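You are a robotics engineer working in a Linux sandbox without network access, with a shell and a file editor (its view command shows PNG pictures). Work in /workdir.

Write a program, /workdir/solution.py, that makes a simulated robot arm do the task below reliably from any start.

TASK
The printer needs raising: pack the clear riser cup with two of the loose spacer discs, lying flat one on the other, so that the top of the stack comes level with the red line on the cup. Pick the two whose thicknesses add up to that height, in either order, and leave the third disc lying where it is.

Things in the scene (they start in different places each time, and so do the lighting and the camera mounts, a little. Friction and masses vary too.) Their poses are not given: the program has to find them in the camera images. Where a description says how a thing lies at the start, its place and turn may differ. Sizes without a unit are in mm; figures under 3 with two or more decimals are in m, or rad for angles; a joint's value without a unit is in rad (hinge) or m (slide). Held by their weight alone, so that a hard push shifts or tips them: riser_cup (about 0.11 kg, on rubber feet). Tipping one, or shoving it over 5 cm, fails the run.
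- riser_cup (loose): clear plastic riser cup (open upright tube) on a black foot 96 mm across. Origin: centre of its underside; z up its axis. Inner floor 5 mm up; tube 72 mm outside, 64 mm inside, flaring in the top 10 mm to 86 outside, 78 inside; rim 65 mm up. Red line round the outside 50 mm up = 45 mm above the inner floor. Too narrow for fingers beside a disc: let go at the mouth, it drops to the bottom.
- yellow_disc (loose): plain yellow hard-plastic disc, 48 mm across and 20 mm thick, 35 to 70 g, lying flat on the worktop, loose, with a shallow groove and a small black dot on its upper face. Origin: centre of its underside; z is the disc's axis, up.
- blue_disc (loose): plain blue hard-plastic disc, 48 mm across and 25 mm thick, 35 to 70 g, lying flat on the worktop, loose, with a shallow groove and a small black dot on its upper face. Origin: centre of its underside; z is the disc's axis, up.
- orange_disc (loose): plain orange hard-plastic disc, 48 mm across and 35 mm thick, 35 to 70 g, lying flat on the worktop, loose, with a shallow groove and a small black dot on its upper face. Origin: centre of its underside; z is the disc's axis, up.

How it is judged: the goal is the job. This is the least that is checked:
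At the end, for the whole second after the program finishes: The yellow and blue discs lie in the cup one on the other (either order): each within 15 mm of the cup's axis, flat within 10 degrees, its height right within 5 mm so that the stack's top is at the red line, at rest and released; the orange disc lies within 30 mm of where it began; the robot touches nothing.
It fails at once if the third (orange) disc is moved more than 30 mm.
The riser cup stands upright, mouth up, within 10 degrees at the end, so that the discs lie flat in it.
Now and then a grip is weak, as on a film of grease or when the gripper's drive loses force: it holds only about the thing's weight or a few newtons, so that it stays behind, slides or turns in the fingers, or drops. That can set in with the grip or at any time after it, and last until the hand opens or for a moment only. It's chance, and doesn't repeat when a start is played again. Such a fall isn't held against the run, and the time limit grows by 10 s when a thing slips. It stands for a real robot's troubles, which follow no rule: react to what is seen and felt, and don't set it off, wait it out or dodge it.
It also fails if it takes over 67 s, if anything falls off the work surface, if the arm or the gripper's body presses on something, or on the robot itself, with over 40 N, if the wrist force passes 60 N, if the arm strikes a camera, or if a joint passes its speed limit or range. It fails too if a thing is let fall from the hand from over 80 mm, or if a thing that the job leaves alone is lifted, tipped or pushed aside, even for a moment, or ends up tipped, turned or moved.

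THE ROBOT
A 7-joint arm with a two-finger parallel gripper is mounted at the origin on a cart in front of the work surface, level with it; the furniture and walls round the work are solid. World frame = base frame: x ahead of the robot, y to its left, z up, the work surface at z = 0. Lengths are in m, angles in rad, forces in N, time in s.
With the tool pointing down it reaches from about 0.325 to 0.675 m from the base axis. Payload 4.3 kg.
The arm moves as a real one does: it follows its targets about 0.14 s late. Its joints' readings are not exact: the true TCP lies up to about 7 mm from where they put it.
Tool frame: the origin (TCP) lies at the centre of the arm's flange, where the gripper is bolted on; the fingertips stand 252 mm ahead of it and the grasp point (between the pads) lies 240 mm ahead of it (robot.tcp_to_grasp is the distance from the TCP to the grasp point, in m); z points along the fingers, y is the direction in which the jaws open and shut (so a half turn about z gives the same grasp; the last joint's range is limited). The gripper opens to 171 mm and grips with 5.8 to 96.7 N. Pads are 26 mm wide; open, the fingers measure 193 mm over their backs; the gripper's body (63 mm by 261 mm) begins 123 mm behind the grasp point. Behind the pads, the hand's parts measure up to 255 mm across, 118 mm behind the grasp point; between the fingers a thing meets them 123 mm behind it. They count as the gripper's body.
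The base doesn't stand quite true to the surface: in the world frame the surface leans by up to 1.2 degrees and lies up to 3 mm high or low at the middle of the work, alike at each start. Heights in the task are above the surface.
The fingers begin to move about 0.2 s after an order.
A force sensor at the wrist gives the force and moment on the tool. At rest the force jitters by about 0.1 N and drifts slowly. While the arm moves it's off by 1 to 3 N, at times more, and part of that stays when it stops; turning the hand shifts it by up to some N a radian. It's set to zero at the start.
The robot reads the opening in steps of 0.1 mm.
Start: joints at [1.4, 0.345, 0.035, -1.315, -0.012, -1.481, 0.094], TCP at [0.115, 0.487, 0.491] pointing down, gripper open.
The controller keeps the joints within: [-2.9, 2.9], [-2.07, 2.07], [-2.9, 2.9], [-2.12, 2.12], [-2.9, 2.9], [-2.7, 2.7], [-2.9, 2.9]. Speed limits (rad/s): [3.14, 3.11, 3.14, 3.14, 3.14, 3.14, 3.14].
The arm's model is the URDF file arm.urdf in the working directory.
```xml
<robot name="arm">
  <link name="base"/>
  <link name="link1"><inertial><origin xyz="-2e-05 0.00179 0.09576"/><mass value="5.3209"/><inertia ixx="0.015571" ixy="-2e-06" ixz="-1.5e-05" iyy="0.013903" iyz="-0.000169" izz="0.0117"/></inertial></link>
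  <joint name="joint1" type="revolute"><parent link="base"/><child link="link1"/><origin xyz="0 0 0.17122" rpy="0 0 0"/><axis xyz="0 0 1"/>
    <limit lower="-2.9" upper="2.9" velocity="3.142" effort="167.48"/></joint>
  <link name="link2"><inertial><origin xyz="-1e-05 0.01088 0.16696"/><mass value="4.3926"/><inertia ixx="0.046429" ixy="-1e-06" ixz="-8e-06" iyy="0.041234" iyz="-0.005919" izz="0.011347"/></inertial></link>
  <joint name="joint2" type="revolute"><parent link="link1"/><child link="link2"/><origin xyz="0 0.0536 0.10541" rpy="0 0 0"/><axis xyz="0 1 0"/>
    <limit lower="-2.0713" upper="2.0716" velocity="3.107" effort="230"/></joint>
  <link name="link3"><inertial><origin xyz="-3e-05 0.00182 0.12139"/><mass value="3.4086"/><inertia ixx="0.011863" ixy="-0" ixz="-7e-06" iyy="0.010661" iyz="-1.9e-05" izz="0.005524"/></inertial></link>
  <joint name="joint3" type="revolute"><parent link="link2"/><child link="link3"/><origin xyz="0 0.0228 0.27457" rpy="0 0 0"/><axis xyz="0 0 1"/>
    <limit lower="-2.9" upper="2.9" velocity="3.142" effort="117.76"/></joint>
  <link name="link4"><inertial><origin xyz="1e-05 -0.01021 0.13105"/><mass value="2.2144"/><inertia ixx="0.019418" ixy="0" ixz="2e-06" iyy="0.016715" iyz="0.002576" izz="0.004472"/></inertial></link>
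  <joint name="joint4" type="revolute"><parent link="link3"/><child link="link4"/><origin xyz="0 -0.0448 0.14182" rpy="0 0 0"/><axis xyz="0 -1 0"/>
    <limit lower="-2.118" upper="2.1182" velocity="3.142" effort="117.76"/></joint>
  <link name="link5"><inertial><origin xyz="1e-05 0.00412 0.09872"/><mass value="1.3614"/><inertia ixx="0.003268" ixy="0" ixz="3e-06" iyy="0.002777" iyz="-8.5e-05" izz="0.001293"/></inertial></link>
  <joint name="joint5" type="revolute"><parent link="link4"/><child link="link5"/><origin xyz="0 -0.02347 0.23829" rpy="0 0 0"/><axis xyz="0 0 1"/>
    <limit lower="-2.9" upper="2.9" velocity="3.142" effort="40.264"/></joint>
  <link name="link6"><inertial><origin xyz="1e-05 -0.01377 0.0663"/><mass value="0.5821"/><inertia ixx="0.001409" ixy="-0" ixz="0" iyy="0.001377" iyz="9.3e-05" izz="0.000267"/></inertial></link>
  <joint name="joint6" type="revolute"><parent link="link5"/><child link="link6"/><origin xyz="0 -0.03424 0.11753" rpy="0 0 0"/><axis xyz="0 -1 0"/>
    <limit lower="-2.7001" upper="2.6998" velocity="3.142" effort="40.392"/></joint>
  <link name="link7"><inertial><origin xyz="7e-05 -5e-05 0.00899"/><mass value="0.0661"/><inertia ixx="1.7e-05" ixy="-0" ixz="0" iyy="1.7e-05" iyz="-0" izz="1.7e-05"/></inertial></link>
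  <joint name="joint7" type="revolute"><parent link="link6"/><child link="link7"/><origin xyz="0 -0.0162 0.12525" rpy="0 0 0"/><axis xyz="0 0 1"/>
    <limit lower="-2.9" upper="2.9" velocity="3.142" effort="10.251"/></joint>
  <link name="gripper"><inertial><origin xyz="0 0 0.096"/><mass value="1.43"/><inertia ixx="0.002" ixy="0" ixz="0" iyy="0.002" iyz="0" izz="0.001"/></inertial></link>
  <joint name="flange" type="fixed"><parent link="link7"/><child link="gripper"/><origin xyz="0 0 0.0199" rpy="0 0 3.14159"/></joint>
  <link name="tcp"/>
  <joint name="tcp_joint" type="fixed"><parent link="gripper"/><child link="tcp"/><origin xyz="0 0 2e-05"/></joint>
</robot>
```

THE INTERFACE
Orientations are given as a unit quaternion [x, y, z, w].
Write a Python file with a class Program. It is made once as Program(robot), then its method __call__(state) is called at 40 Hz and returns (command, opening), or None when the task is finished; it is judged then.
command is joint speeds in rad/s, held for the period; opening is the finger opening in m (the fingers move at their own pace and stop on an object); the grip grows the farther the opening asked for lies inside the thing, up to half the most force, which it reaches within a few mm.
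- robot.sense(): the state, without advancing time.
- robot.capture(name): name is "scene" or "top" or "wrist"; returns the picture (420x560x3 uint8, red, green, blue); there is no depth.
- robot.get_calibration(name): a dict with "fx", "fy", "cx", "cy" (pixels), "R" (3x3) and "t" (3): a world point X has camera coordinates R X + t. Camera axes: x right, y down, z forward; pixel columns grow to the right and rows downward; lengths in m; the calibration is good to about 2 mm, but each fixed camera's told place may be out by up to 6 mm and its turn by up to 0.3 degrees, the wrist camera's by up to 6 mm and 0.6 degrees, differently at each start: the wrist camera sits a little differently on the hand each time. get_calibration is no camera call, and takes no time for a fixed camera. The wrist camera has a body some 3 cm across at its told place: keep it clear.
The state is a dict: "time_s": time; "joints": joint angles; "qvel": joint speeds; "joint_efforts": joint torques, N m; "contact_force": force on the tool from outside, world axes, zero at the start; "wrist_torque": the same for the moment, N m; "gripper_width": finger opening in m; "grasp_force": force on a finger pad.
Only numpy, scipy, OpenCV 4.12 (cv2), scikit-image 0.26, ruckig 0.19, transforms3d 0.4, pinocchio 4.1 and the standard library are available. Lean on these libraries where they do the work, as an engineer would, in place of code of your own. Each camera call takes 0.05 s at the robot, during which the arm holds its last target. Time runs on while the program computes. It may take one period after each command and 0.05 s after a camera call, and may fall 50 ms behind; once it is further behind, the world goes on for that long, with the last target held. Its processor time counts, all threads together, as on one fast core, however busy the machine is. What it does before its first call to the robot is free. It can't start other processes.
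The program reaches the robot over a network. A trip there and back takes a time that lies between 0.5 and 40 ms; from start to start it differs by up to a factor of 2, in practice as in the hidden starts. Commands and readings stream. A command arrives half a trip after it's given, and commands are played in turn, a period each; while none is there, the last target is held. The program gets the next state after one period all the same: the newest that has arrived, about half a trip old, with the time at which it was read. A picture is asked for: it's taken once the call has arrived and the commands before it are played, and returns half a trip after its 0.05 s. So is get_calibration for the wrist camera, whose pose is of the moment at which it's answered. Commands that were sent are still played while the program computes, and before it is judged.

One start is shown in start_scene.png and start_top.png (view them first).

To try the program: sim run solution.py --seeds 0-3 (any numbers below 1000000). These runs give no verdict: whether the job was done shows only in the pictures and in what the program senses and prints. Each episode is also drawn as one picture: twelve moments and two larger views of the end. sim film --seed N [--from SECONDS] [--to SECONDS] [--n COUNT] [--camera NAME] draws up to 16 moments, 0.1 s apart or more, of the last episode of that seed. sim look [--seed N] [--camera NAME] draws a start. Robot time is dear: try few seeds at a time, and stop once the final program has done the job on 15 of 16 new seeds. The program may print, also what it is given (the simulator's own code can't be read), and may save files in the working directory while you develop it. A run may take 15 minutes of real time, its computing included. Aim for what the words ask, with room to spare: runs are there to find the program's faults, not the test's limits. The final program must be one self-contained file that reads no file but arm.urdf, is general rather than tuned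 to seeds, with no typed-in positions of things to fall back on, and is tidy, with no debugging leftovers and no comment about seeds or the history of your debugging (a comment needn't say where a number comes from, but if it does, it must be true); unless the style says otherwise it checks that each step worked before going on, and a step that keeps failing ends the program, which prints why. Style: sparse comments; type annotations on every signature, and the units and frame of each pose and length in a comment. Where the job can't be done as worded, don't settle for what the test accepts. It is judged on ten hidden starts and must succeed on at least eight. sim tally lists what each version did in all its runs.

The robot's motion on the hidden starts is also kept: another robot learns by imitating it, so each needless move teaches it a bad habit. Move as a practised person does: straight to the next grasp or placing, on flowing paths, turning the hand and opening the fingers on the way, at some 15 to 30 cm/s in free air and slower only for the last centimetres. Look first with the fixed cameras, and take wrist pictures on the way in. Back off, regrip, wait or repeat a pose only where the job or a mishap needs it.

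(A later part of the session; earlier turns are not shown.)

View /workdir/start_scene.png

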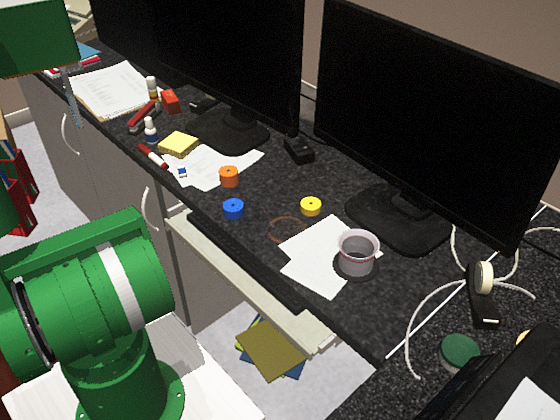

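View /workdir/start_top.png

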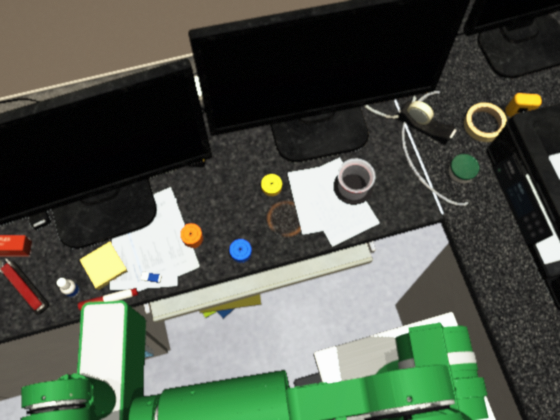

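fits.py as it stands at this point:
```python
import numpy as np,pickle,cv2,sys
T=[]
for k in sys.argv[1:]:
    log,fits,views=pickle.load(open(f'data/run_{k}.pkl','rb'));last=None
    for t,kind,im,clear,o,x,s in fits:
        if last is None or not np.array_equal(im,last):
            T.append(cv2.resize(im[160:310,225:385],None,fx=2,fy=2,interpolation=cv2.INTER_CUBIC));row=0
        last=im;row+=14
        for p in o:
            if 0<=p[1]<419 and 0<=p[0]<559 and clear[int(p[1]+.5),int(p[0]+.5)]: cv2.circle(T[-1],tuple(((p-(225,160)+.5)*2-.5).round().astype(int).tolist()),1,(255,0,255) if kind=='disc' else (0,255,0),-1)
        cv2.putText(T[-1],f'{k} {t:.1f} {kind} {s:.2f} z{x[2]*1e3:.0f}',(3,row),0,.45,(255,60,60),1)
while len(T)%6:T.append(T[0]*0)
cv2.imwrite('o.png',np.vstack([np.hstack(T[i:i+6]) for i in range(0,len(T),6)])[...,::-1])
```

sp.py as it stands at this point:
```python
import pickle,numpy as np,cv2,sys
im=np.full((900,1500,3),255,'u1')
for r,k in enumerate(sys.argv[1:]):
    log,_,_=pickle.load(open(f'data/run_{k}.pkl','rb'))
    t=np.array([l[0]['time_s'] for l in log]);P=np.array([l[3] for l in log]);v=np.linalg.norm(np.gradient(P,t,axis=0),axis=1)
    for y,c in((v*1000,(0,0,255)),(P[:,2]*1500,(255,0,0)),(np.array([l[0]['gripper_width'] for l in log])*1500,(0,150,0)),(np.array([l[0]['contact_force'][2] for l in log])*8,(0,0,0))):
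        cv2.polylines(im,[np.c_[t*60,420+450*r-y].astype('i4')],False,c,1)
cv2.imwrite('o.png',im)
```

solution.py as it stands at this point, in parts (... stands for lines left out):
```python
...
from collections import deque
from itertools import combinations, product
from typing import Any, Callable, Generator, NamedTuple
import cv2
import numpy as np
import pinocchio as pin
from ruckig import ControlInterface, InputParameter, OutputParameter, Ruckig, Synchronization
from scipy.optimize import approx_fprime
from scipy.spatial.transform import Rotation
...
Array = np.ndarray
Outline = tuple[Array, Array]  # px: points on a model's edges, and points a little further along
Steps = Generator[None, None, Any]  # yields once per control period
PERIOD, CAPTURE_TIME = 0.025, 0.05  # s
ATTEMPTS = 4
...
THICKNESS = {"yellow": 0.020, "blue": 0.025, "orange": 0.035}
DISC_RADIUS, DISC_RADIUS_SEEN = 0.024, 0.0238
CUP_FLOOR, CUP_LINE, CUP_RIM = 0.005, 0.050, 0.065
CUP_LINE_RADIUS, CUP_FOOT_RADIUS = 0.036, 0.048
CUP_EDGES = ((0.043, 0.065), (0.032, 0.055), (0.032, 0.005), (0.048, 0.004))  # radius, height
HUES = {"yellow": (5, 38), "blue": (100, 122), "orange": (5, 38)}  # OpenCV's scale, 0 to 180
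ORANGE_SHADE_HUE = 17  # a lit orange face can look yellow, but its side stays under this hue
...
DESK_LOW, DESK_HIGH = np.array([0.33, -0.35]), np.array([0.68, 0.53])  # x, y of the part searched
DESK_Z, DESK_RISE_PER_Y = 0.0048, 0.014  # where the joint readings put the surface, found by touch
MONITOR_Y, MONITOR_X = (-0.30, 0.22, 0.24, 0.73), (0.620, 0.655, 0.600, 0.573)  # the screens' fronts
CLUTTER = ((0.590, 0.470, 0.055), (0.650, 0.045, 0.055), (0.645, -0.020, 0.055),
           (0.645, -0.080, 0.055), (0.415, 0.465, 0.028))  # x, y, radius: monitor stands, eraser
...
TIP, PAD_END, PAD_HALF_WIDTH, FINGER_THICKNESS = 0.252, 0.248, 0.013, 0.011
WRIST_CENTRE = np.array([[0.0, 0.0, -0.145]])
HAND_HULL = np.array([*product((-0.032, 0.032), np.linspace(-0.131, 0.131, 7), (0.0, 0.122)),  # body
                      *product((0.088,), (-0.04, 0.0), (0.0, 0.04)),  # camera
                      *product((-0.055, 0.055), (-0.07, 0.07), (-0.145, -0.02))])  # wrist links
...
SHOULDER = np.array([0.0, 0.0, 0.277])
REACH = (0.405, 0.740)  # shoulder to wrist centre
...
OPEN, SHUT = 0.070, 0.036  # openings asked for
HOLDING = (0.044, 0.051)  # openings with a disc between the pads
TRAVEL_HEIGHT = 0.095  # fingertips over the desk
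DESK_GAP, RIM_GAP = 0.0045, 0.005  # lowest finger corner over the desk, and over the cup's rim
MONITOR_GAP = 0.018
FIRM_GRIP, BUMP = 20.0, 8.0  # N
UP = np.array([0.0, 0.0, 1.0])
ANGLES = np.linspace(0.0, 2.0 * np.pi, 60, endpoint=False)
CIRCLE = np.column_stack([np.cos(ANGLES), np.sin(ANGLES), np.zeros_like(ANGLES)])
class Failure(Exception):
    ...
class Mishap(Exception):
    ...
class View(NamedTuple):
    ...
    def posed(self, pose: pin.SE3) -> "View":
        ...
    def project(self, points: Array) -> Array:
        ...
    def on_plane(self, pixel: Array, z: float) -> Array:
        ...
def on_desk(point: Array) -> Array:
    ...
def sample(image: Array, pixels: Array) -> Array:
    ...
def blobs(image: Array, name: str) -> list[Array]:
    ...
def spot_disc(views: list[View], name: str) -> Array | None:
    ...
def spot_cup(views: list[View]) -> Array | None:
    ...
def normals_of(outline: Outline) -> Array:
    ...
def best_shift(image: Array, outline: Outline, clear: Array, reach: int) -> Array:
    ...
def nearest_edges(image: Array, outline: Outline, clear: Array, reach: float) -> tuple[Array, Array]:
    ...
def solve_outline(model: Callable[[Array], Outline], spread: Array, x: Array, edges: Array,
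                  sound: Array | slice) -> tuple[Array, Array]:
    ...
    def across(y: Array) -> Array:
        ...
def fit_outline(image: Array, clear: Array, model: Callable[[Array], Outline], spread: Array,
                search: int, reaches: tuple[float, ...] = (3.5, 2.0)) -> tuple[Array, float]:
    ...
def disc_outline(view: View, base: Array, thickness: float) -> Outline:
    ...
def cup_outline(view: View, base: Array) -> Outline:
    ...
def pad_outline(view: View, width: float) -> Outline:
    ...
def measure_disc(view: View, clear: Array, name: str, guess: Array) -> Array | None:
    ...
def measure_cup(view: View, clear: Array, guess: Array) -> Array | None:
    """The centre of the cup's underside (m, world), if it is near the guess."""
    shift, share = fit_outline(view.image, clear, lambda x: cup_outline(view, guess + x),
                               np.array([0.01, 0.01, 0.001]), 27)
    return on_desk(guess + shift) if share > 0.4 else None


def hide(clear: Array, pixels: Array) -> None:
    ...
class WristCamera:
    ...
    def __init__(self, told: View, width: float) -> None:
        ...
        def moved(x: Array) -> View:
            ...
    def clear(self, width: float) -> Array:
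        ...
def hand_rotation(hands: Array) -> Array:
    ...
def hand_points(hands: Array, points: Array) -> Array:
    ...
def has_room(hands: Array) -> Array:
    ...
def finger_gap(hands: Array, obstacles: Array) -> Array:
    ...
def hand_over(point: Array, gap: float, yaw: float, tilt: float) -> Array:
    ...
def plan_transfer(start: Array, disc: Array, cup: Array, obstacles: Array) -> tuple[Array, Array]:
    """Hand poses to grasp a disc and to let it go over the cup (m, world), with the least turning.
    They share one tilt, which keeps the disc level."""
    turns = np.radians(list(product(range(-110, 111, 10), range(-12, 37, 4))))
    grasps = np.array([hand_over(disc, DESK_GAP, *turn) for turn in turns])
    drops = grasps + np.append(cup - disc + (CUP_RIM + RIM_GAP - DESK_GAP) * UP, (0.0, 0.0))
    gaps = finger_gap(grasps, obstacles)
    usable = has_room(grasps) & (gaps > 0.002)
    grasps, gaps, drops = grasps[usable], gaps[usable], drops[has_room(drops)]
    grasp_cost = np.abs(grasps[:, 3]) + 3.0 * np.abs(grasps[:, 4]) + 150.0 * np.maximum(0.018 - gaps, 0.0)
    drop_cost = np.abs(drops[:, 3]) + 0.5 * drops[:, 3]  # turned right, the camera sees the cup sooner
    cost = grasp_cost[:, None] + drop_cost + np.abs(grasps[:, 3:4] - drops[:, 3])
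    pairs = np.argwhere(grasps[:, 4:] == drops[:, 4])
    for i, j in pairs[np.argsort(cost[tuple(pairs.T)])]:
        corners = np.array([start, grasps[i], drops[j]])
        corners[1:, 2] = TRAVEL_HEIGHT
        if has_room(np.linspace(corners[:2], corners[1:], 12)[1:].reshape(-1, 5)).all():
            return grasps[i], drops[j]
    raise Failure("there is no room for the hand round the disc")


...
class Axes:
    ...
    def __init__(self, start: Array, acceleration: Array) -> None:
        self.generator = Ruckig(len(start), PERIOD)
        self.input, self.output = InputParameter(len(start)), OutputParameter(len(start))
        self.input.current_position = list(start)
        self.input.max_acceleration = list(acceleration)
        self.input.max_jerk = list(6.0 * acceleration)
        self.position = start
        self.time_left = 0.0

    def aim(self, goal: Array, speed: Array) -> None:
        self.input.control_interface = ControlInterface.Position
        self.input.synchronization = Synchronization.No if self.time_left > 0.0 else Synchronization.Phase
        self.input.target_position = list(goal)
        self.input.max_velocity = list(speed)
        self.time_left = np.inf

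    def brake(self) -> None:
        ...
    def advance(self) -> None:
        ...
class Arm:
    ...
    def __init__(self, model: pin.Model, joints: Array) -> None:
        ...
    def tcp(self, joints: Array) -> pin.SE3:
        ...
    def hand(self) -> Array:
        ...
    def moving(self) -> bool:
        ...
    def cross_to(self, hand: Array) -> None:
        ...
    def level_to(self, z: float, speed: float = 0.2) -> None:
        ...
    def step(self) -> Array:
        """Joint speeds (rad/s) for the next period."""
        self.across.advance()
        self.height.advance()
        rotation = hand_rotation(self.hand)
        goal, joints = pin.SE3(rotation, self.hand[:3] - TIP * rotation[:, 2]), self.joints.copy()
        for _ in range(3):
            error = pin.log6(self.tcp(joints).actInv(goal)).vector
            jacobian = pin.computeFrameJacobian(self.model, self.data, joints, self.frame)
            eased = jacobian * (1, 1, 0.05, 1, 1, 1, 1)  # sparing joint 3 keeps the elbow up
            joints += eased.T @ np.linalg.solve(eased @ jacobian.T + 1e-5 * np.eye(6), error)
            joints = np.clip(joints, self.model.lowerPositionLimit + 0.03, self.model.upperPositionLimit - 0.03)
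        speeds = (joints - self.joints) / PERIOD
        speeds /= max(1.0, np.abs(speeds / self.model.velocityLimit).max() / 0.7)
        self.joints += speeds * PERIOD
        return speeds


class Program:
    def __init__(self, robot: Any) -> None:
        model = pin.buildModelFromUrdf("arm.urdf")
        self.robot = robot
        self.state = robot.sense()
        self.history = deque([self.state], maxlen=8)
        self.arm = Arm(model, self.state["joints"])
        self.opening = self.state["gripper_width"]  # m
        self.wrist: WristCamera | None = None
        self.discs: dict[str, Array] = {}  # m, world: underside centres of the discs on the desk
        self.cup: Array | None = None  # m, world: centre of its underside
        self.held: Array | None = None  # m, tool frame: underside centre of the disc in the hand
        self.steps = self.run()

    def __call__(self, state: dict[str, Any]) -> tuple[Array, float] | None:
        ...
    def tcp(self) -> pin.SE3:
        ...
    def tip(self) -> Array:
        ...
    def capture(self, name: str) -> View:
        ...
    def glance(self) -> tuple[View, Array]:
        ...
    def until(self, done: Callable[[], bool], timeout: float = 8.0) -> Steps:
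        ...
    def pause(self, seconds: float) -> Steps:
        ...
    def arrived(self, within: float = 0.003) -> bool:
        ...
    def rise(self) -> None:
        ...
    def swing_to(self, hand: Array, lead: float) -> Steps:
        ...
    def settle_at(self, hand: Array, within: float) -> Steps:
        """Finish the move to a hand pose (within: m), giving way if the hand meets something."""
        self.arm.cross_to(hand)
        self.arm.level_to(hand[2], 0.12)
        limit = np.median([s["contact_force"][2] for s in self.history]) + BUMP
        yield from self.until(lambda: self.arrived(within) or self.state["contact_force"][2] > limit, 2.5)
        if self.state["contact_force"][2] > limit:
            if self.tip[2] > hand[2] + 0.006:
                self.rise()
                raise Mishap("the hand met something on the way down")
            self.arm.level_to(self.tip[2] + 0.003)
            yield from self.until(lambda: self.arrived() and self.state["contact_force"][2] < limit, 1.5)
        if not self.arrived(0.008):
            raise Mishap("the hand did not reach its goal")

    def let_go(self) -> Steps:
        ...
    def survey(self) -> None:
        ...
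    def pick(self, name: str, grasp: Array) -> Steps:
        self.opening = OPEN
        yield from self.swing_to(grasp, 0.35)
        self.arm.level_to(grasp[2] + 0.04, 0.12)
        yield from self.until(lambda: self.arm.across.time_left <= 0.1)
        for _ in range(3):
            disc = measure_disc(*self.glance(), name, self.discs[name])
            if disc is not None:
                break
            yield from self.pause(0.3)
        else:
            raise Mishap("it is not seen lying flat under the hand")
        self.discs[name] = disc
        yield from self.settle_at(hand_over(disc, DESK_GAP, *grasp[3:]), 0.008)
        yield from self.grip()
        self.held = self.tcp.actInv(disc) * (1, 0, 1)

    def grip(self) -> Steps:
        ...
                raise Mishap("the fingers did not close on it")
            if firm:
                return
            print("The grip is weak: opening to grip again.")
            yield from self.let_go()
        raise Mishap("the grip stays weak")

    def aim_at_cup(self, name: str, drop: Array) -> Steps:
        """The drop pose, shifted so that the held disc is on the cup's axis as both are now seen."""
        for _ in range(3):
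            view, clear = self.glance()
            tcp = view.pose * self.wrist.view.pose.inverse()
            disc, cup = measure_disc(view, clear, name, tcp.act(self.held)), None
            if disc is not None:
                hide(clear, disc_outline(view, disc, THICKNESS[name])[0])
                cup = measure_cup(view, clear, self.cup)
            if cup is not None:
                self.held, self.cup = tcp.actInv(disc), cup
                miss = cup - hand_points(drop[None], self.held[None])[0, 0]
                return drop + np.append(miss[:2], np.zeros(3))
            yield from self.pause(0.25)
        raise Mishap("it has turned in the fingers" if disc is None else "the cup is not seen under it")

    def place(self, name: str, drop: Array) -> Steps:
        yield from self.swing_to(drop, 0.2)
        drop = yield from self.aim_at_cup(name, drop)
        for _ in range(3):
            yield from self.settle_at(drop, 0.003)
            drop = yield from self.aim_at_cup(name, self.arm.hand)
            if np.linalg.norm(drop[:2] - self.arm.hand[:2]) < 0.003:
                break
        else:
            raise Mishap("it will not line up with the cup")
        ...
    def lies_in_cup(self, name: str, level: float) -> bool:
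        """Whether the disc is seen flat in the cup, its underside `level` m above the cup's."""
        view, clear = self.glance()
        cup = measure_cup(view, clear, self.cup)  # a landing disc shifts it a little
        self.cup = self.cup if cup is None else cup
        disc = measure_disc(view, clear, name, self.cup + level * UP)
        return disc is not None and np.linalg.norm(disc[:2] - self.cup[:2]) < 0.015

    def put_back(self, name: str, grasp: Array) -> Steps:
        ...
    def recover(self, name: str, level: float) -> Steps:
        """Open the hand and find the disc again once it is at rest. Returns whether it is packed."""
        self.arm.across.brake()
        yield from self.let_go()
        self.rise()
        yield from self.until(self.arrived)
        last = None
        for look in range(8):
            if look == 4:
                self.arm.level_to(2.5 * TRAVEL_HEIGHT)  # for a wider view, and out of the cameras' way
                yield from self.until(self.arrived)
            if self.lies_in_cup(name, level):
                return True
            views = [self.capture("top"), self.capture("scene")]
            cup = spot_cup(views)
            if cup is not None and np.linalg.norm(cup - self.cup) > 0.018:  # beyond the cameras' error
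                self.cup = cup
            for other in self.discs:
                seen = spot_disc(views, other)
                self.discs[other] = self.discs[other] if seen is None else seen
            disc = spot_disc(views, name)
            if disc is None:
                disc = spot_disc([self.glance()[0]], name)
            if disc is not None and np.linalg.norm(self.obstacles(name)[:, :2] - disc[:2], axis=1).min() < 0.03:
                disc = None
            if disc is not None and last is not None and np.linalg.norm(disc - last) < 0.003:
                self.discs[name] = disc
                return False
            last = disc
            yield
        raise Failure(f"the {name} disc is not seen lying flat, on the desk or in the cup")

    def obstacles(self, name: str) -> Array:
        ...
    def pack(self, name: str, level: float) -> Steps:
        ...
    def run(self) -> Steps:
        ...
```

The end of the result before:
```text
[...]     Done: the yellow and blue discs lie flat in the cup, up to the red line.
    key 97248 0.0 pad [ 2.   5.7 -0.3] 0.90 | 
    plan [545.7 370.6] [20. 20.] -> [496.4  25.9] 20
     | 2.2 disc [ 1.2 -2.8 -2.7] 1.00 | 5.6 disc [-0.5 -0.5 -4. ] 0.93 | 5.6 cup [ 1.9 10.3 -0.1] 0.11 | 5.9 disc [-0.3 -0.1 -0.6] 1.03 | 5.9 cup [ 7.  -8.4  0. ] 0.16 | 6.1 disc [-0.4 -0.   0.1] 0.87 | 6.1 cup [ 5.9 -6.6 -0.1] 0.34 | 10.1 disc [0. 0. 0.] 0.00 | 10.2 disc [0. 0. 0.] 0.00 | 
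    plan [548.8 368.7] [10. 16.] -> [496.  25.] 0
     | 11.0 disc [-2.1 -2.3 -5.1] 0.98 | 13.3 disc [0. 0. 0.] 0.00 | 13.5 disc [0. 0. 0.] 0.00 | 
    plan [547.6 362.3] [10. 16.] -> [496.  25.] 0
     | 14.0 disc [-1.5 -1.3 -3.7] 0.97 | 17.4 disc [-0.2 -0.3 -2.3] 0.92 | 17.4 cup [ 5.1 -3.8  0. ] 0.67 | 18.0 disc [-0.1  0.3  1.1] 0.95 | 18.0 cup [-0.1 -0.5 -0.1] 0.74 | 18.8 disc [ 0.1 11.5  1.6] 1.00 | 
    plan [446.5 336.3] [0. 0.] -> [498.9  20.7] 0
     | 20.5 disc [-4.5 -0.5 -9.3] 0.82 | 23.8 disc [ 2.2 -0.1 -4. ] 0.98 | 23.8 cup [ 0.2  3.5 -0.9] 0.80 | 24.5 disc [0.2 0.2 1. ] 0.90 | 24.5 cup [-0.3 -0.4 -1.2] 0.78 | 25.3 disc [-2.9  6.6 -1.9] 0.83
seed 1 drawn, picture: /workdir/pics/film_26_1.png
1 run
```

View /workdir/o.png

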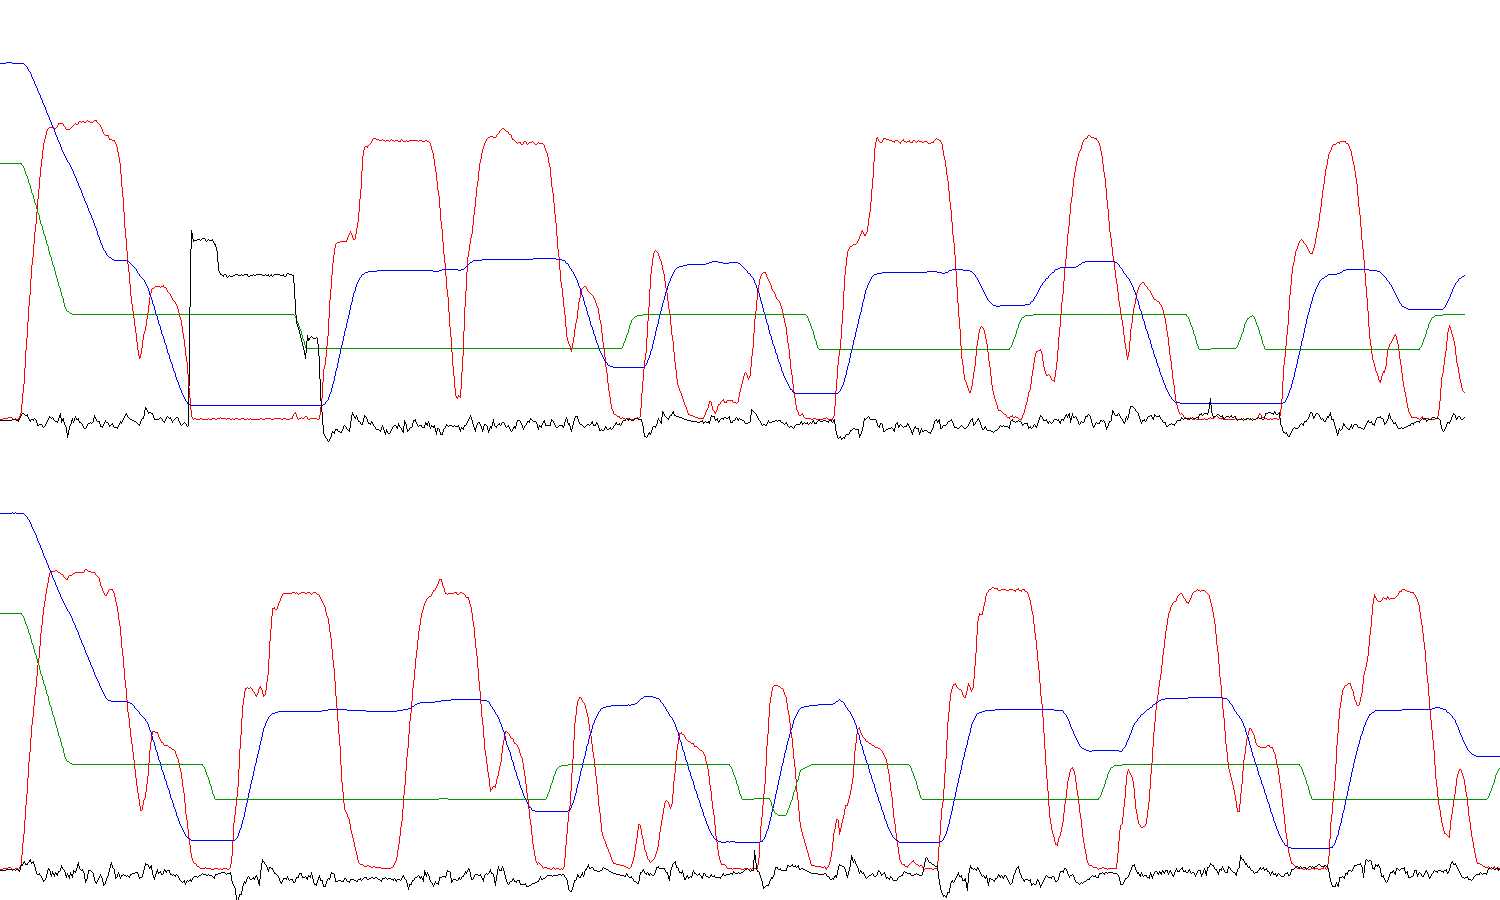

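```bash
cd /workdir; sed -i 's/in fits:/in [f for f in fits if f[1]=="cup"][:12]:/' fits.py; python fits.py 97248
```

View /workdir/o.png

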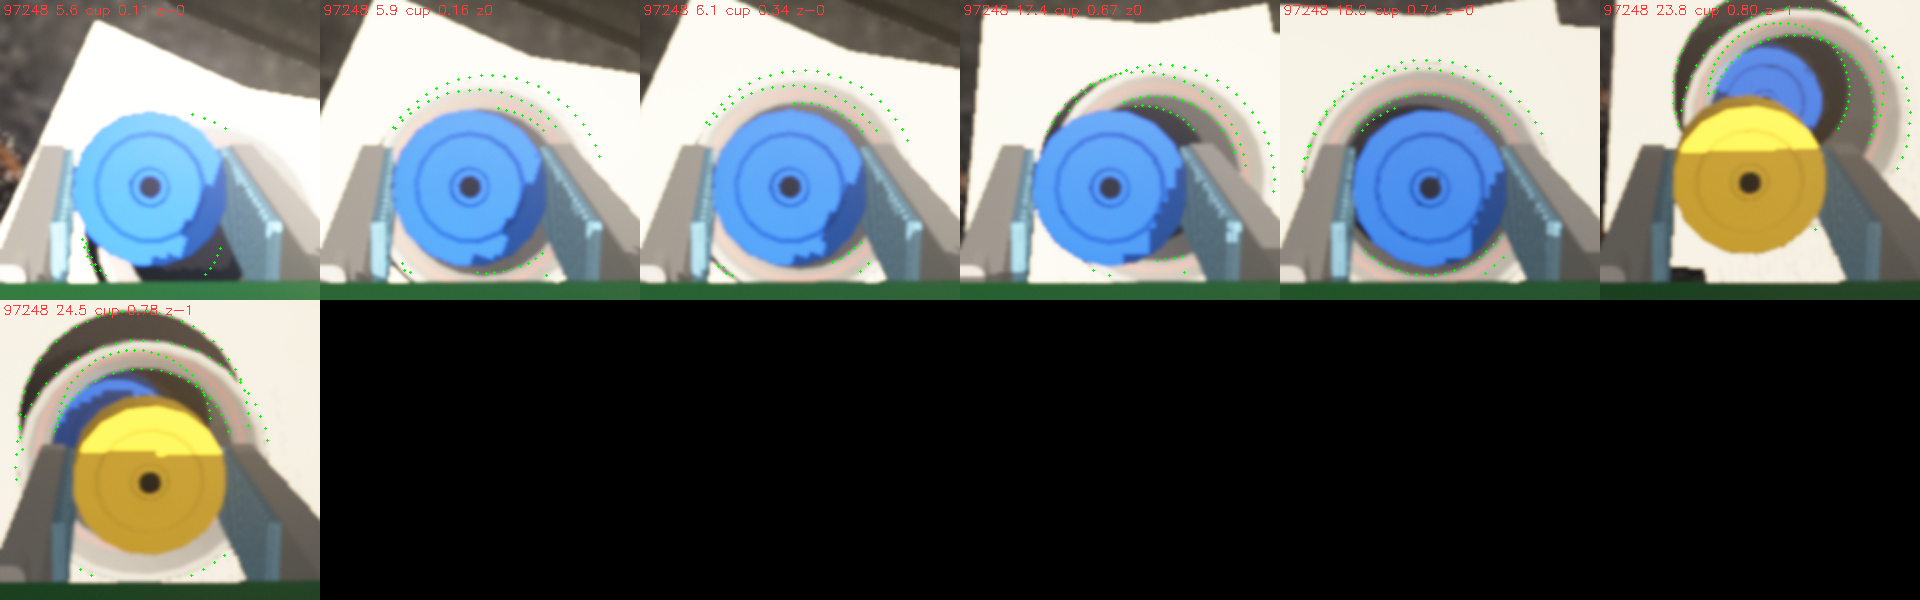

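```bash
cd /workdir; python - <<'E'
s=open('solution.py').read()
def rep(a,b):
    global s
    assert s.count(a)==1,a
    s=s.replace(a,b)
a=s.index('    def aim_at_cup');b=s.index('        for _ in range(3):\n            yield from self.settle_at(drop')
s=s[:a]+'''    def aim_at_cup(self, name: str, drop: Array) -> Steps:
        """Look at the held disc and the cup; returns the hand pose shifted to line them up."""
        for _ in range(3):
            view, clear = self.glance()
            tcp = view.pose * self.wrist.view.pose.inverse()
            disc = measure_disc(view, clear, name, tcp.act(self.held))
            if disc is not None:
                self.held = tcp.actInv(disc)
                hide(clear, disc_outline(view, disc, THICKNESS[name])[0])
                self.update_cup(view, clear)
                miss = self.cup - hand_points(drop[None], self.held[None])[0, 0]
                return drop + np.append(miss[:2], np.zeros(3))
            yield from self.pause(0.25)
        raise Mishap("it has turned in the fingers")

    def place(self, name: str, drop: Array) -> Steps:
        yield from self.swing_to(drop, 0.45)  # here the disc does not yet hide the cup
        drop = yield from self.aim_at_cup(name, drop)
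        self.arm.cross_to(drop)
        yield from self.until(lambda: self.arm.across.time_left <= 0.25)
'''+s[b:]
rep('''        cup = measure_cup(view, clear, self.cup)  # a landing disc shifts it a little
        self.cup = self.cup if cup is None else cup
''','''        self.update_cup(view, clear)  # a landing disc shifts it a little
''')
rep('''    # Moves.
''','''    def update_cup(self, view: View, clear: Array) -> None:
        cup = measure_cup(view, clear, self.cup)
        if cup is not None:
            self.cup, self.cup_is_rough = cup, False

    # Moves.
''')
rep('''        self.held: Array''','''        self.cup_is_rough = True  # known from the fixed cameras alone
        self.held: Array''')
rep('''        self.discs[name] = disc
        yield from self.settle_at(''','''        if self.cup_is_rough:  # the fixed cameras misplace the cup much as they did the disc
            self.cup, self.cup_is_rough = self.cup + disc - self.discs[name], False
        self.discs[name] = disc
        yield from self.settle_at(''')
rep("150.0 * np.maximum(0.018 - gaps","150.0 * np.maximum(0.013 - gaps")
rep("np.abs(drops[:, 3]) + 0.5 * drops[:, 3]  # turned right, the camera sees the cup sooner","np.maximum(-0.5 * drops[:, 3], 5.0 * drops[:, 3])  # turned left, the body hides the cup")
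rep("if share > 0.4 else","if share > 0.48 else")
rep('''            self.arm.level_to(self.tip[2] + 0.003)
            yield from self.until(lambda: self.arrived() and self.state["contact_force"][2] < limit, 1.5)''','''            self.arm.level_to(self.tip[2] + 0.006)
            if not (yield from self.until(lambda: not self.arm.moving and not pressing(), 1.5)):
                self.rise()
                raise Mishap("the hand keeps pressing on something")''')
rep('''        yield from self.until(lambda: self.arrived(within) or self.state["contact_force"][2] > limit, 2.5)
        if self.state["contact_force"][2] > limit:''','''
        def pressing() -> bool:
            return self.state["contact_force"][2] > limit

        yield from self.until(lambda: self.arrived(within) or pressing(), 2.5)
        if pressing():''')
rep('''        self.input.max_acceleration = list(acceleration)
        self.input.max_jerk = list(6.0 * acceleration)
''','''        self.acceleration = acceleration
''')
rep('''        self.input.synchronization = Synchronization.No if self.time_left > 0.0 else Synchronization.Phase
''','''        under_way = self.time_left > 0.0
        acceleration = self.acceleration * (1.3 if under_way else 1.0)  # a reserve against overshoot
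        self.input.synchronization = Synchronization.No if under_way else Synchronization.Phase
        self.input.max_acceleration, self.input.max_jerk = list(acceleration), list(6.0 * acceleration)
''')
open('solution.py','w').write(s)
E
cat solution.py devtail.py > dev.py; cat solution.py devtail.py inject2.py > devfault.py; sim run devfault.py --seeds 11; sim run dev.py --seeds 1; sim run dev.py --seeds 12-15; python sp.py 84288 97248
```

View /workdir/o.png

```text
seed 11: ran (19.23 s)
  peaks (forces smoothed over 0.04 s; joint_speed as a share of its limit): {'wrist_N': 27.69, 'joint_speed': 0.23}
  printed:
    The blue disc: it slipped from the fingers.
    The grip is weak: opening to grip again.
    Done: the yellow and blue discs lie flat in the cup, up to the red line.
    key 84288 0.0 pad [ 3.6  0.2 -4.5] 1.00 | 
    plan [513.4 280.8] [0. 8.] -> [ 452. -137.] 0
     | 2.2 disc [10.9  3.3 11.9] 1.00 | 4.9 cup [-15.7  20.2  -0.3] 0.12 | 4.9 disc [-16.8   9.4 -10.8] 0.35 | 5.0 cup [-16.4  21.2  -0.1] 0.12 | 5.0 disc [-17.6   9.5 -10.6] 0.35 | 
    plan [509.2 274.7] [0. 8.] -> [ 462.2 -134.7] 0
     | 5.7 disc [10.4  3.8  9.7] 1.00 | 9.0 disc [-0.3 -0.8 -1.4] 0.98 | 9.0 cup [ 1.  -4.9  0. ] 0.45 | 9.8 disc [0.5 0.8 0.1] 1.00 | 9.8 cup [ 0.2 -4.4 -0.1] 0.64 | 10.2 disc [-0.   0.2 -0.2] 1.00 | 10.2 cup [-0.  -0.3 -0.4] 0.58 | 10.9 cup [-1.1  3.6  0.3] 0.66 | 10.9 disc [-2.2  5.1  4.2] 0.97 | 
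    plan [438.2  95.5] [0. 0.] -> [ 460.3 -135.8] 0
     | 12.3 disc [10.6  3.   4. ] 0.88 | 16.1 disc [-0.8 -0.5 -0.1] 1.00 | 16.1 cup [ 0.8 -0.1  0.9] 0.44 | 16.9 disc [ 0.3  0.6 -0.8] 1.00 | 16.9 cup [ 0.1  0.4 -0.5] 0.62 | 17.7 cup [ 0.3 -0.1  0.4] 0.59 | 17.7 disc [2.4 6.3 2.6] 0.83
seed 11 drawn, picture: /workdir/pics/film_27_11.png
1 run
seed 1: ran (14.61 s)
  peaks (forces smoothed over 0.04 s; joint_speed as a share of its limit): {'wrist_N': 2.27, 'joint_speed': 0.2}
  printed:
    Done: the yellow and blue discs lie flat in the cup, up to the red line.
    key 97248 0.0 pad [ 2.   5.7 -0.3] 0.90 | 
    plan [545.3 370.1] [10. 16.] -> [496.  25.] 0
     | 2.2 disc [ 1.  -2.7 -2.2] 1.00 | 5.2 disc [-0.3  0.8 -2.4] 0.93 | 5.2 cup [ 3.7 -0.8 -0.3] 0.59 | 6.1 disc [-0.  -0.8  0.1] 1.00 | 6.1 cup [ 0.3 -1.  -0.1] 0.70 | 6.8 cup [-0.1  2.9 -0.6] 0.69 | 6.8 disc [-0.1  8.4  4.9] 1.00 | 
    plan [443.3 337.2] [0. 0.] -> [498.8  23.6] 0
     | 8.5 disc [ 2.3 -1.9  1. ] 1.00 | 11.4 disc [-1.   0.6 -2.2] 0.93 | 11.4 cup [ 0.3 -1.5 -1.8] 0.68 | 12.3 disc [-0.6 -0.8 -2.7] 1.00 | 12.3 cup [-0.4  1.6 -0.9] 0.80 | 13.1 cup [ 0.1  0.  -1.1] 0.66 | 13.1 disc [-3.7 -1.7 -1.1] 1.00
seed 1 drawn, picture: /workdir/pics/film_28_1.png
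1 run
seed 12: ran (13.01 s)
  peaks (forces smoothed over 0.04 s; joint_speed as a share of its limit): {'wrist_N': 2.44, 'joint_speed': 0.18}
  printed:
    Done: the yellow and blue discs lie flat in the cup, up to the red line.
    key 19680 0.0 pad [-1.4  3.1  1.8] 0.88 | 
    plan [473.3 289.3] [0. 0.] -> [474.  -4.] 0
     | 2.1 disc [2.1 0.7 5.2] 1.00 | 5.0 disc [-2.8 -0.6 -6.3] 0.84 | 5.0 cup [ 3.4 -0.3 -1.1] 0.64 | 5.8 disc [ 0.3 -0.1 -0.7] 0.97 | 5.8 cup [ 0.2 -0.9 -0.1] 0.76 | 6.6 cup [-1.1  4.9  0. ] 0.74 | 6.6 disc [0.7 3.8 5.2] 0.90 | 
    plan [559.1 122.7] [0. 8.] -> [478.5   0. ] 0
     | 7.6 disc [ 2.4 -0.1  5.6] 0.93 | 9.9 disc [-1.5 -1.1 -4.1] 1.00 | 9.9 cup [-0.5  1.2 -0.1] 0.38 | 10.7 disc [-0.5  0.2 -3.1] 0.88 | 10.7 cup [-0.3 -0.1 -0. ] 0.73 | 11.5 cup [ 0.  -0.1 -0.4] 0.67 | 11.5 disc [2.  4.1 2.3] 0.98
seed 13: ran (16.77 s)
  peaks (forces smoothed over 0.04 s; joint_speed as a share of its limit): {'wrist_N': 2.4, 'joint_speed': 0.2}
  printed:
    The blue disc: it slipped from the fingers.
    Done: the yellow and blue discs lie flat in the cup, up to the red line.
    key 94336 0.0 pad [-0.2 -0.6  1.4] 0.83 | 
    plan [510.6 254.9] [0. 8.] -> [510.  17.] 0
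     | 2.2 disc [ 0.2 -0.7  5.5] 1.00 | 4.9 disc [-1.9  0.  -5.7] 0.76 | 4.9 cup [ 1.4 -0.2 -1.1] 0.59 | 5.8 disc [ 0.1 -0.4 -0.2] 1.00 | 5.8 cup [-0.1 -0.8 -0.5] 0.76 | 6.5 cup [-0.6  2.9 -0.8] 0.66 | 6.5 disc [-1.   8.   3.1] 0.96 | 
    plan [425.5 150.4] [0. 0.] -> [509.5  17.7] 0
     | 7.6 disc [ 1.3 -0.1  3.8] 1.00 | 10.1 cup [ 0.4  0.7 -1.5] 0.69 | 10.1 disc [ 1.4 22.7  9.1] 0.58 | 10.3 cup [ 0.1 -0.1 -1.7] 0.67 | 10.3 disc [-3.  17.4 -7.2] 0.53 | 
    plan [422.8 150. ] [0. 0.] -> [510.   18.3] 0
     | 10.8 disc [ 2.  -0.6  3.8] 1.00 | 13.2 disc [-2.1  0.1 -2.6] 0.97 | 13.2 cup [ 1.2 -2.2 -1.1] 0.67 | 14.1 disc [-0.5 -0.8 -3.1] 1.00 | 14.1 cup [-1.8  1.7 -0.6] 0.68 | 14.4 disc [-1.3 -0.3 -3.6] 0.98 | 14.4 cup [-0.2 -0.1 -0.6] 0.68 | 15.2 cup [ 0.3  0.  -1.2] 0.72 | 15.2 disc [-6.3  2.7 -1.9] 1.00
seed 14: ran (14.04 s)
  peaks (forces smoothed over 0.04 s; joint_speed as a share of its limit): {'wrist_N': 2.41, 'joint_speed': 0.23}
  printed:
    Done: the yellow and blue discs lie flat in the cup, up to the red line.
    key 25696 0.0 pad [ 2.2  1.4 -0.9] 0.98 | 
    plan [564.4 316.7] [ 0. 20.] -> [484.2 -15.3] -30
     | 2.3 disc [ 0.  -7.4  6.5] 1.00 | 5.3 disc [-0.4 -0.8 -7.5] 1.00 | 5.3 cup [ 1.5  1.8 -1.3] 0.69 | 6.2 disc [-0.   0.  -0.1] 1.05 | 6.2 cup [ 0.8  1.8 -0.4] 0.74 | 6.8 cup [ 3.6  1.2 -0.6] 0.67 | 6.8 disc [7.9 2.6 3.2] 1.02 | 
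    plan [485.7 211.9] [0. 0.] -> [488.3 -17.3] 0
     | 8.2 disc [ 2.4 -6.7  1.1] 0.83 | 10.9 disc [-1.6 -0.6 -5.8] 0.98 | 10.9 cup [ 0.5 -1.5 -1.1] 0.70 | 11.7 disc [-0.2  0.  -0.1] 1.00 | 11.7 cup [-0.  -0.9 -0.8] 0.70 | 12.5 cup [-0.2  0.4 -0.4] 0.61 | 12.5 disc [-3.   6.7  2.7] 0.95
seed 15: ran (15.54 s)
  peaks (forces smoothed over 0.04 s; joint_speed as a share of its limit): {'wrist_N': 2.32, 'joint_speed': 0.19}
  printed:
    Done: the yellow and blue discs lie flat in the cup, up to the red line.
    key 8000 0.0 pad [-0.5  7.1  1.7] 0.95 | 
    plan [477.1 324. ] [0. 0.] -> [ 468. -118.] 0
     | 2.0 disc [ 0.7 -1.1  2.3] 0.83 | 5.5 disc [-2.9 -0.4 -6. ] 0.91 | 5.5 cup [ 4.3 -6.8 -1. ] 0.37 | 6.3 disc [-0.9  0.  -3.4] 1.00 | 6.3 cup [ 4.7 -1.6 -0.7] 0.69 | 6.7 disc [-1.1 -0.2 -3.1] 0.97 | 6.7 cup [ 0.3 -0.2 -0.5] 0.67 | 7.5 cup [-1.4  4.1  1.3] 0.65 | 7.5 disc [-2.2  6.4  3.9] 0.87 | 
    plan [470.4 226.7] [0. 0.] -> [ 471.8 -117. ] 0
     | 9.3 disc [2.1 1.5 6.3] 0.97 | 12.3 disc [-1.2 -0.3 -5.7] 1.00 | 12.3 cup [-0.6 -7.4 -0.4] 0.34 | 13.2 disc [-0.7 -0.1 -2.4] 1.02 | 13.2 cup [-0.2 -0.  -0.4] 0.70 | 14.0 cup [0.5 0.1 1.4] 0.68 | 14.0 disc [-0.6  8.2  3.5] 0.97
seed 12 drawn, picture: /workdir/pics/film_32_12.png
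seed 13 drawn, picture: /workdir/pics/film_32_13.png
seed 14 drawn, picture: /workdir/pics/film_32_14.png
seed 15 drawn, picture: /workdir/pics/film_32_15.png
4 run
```

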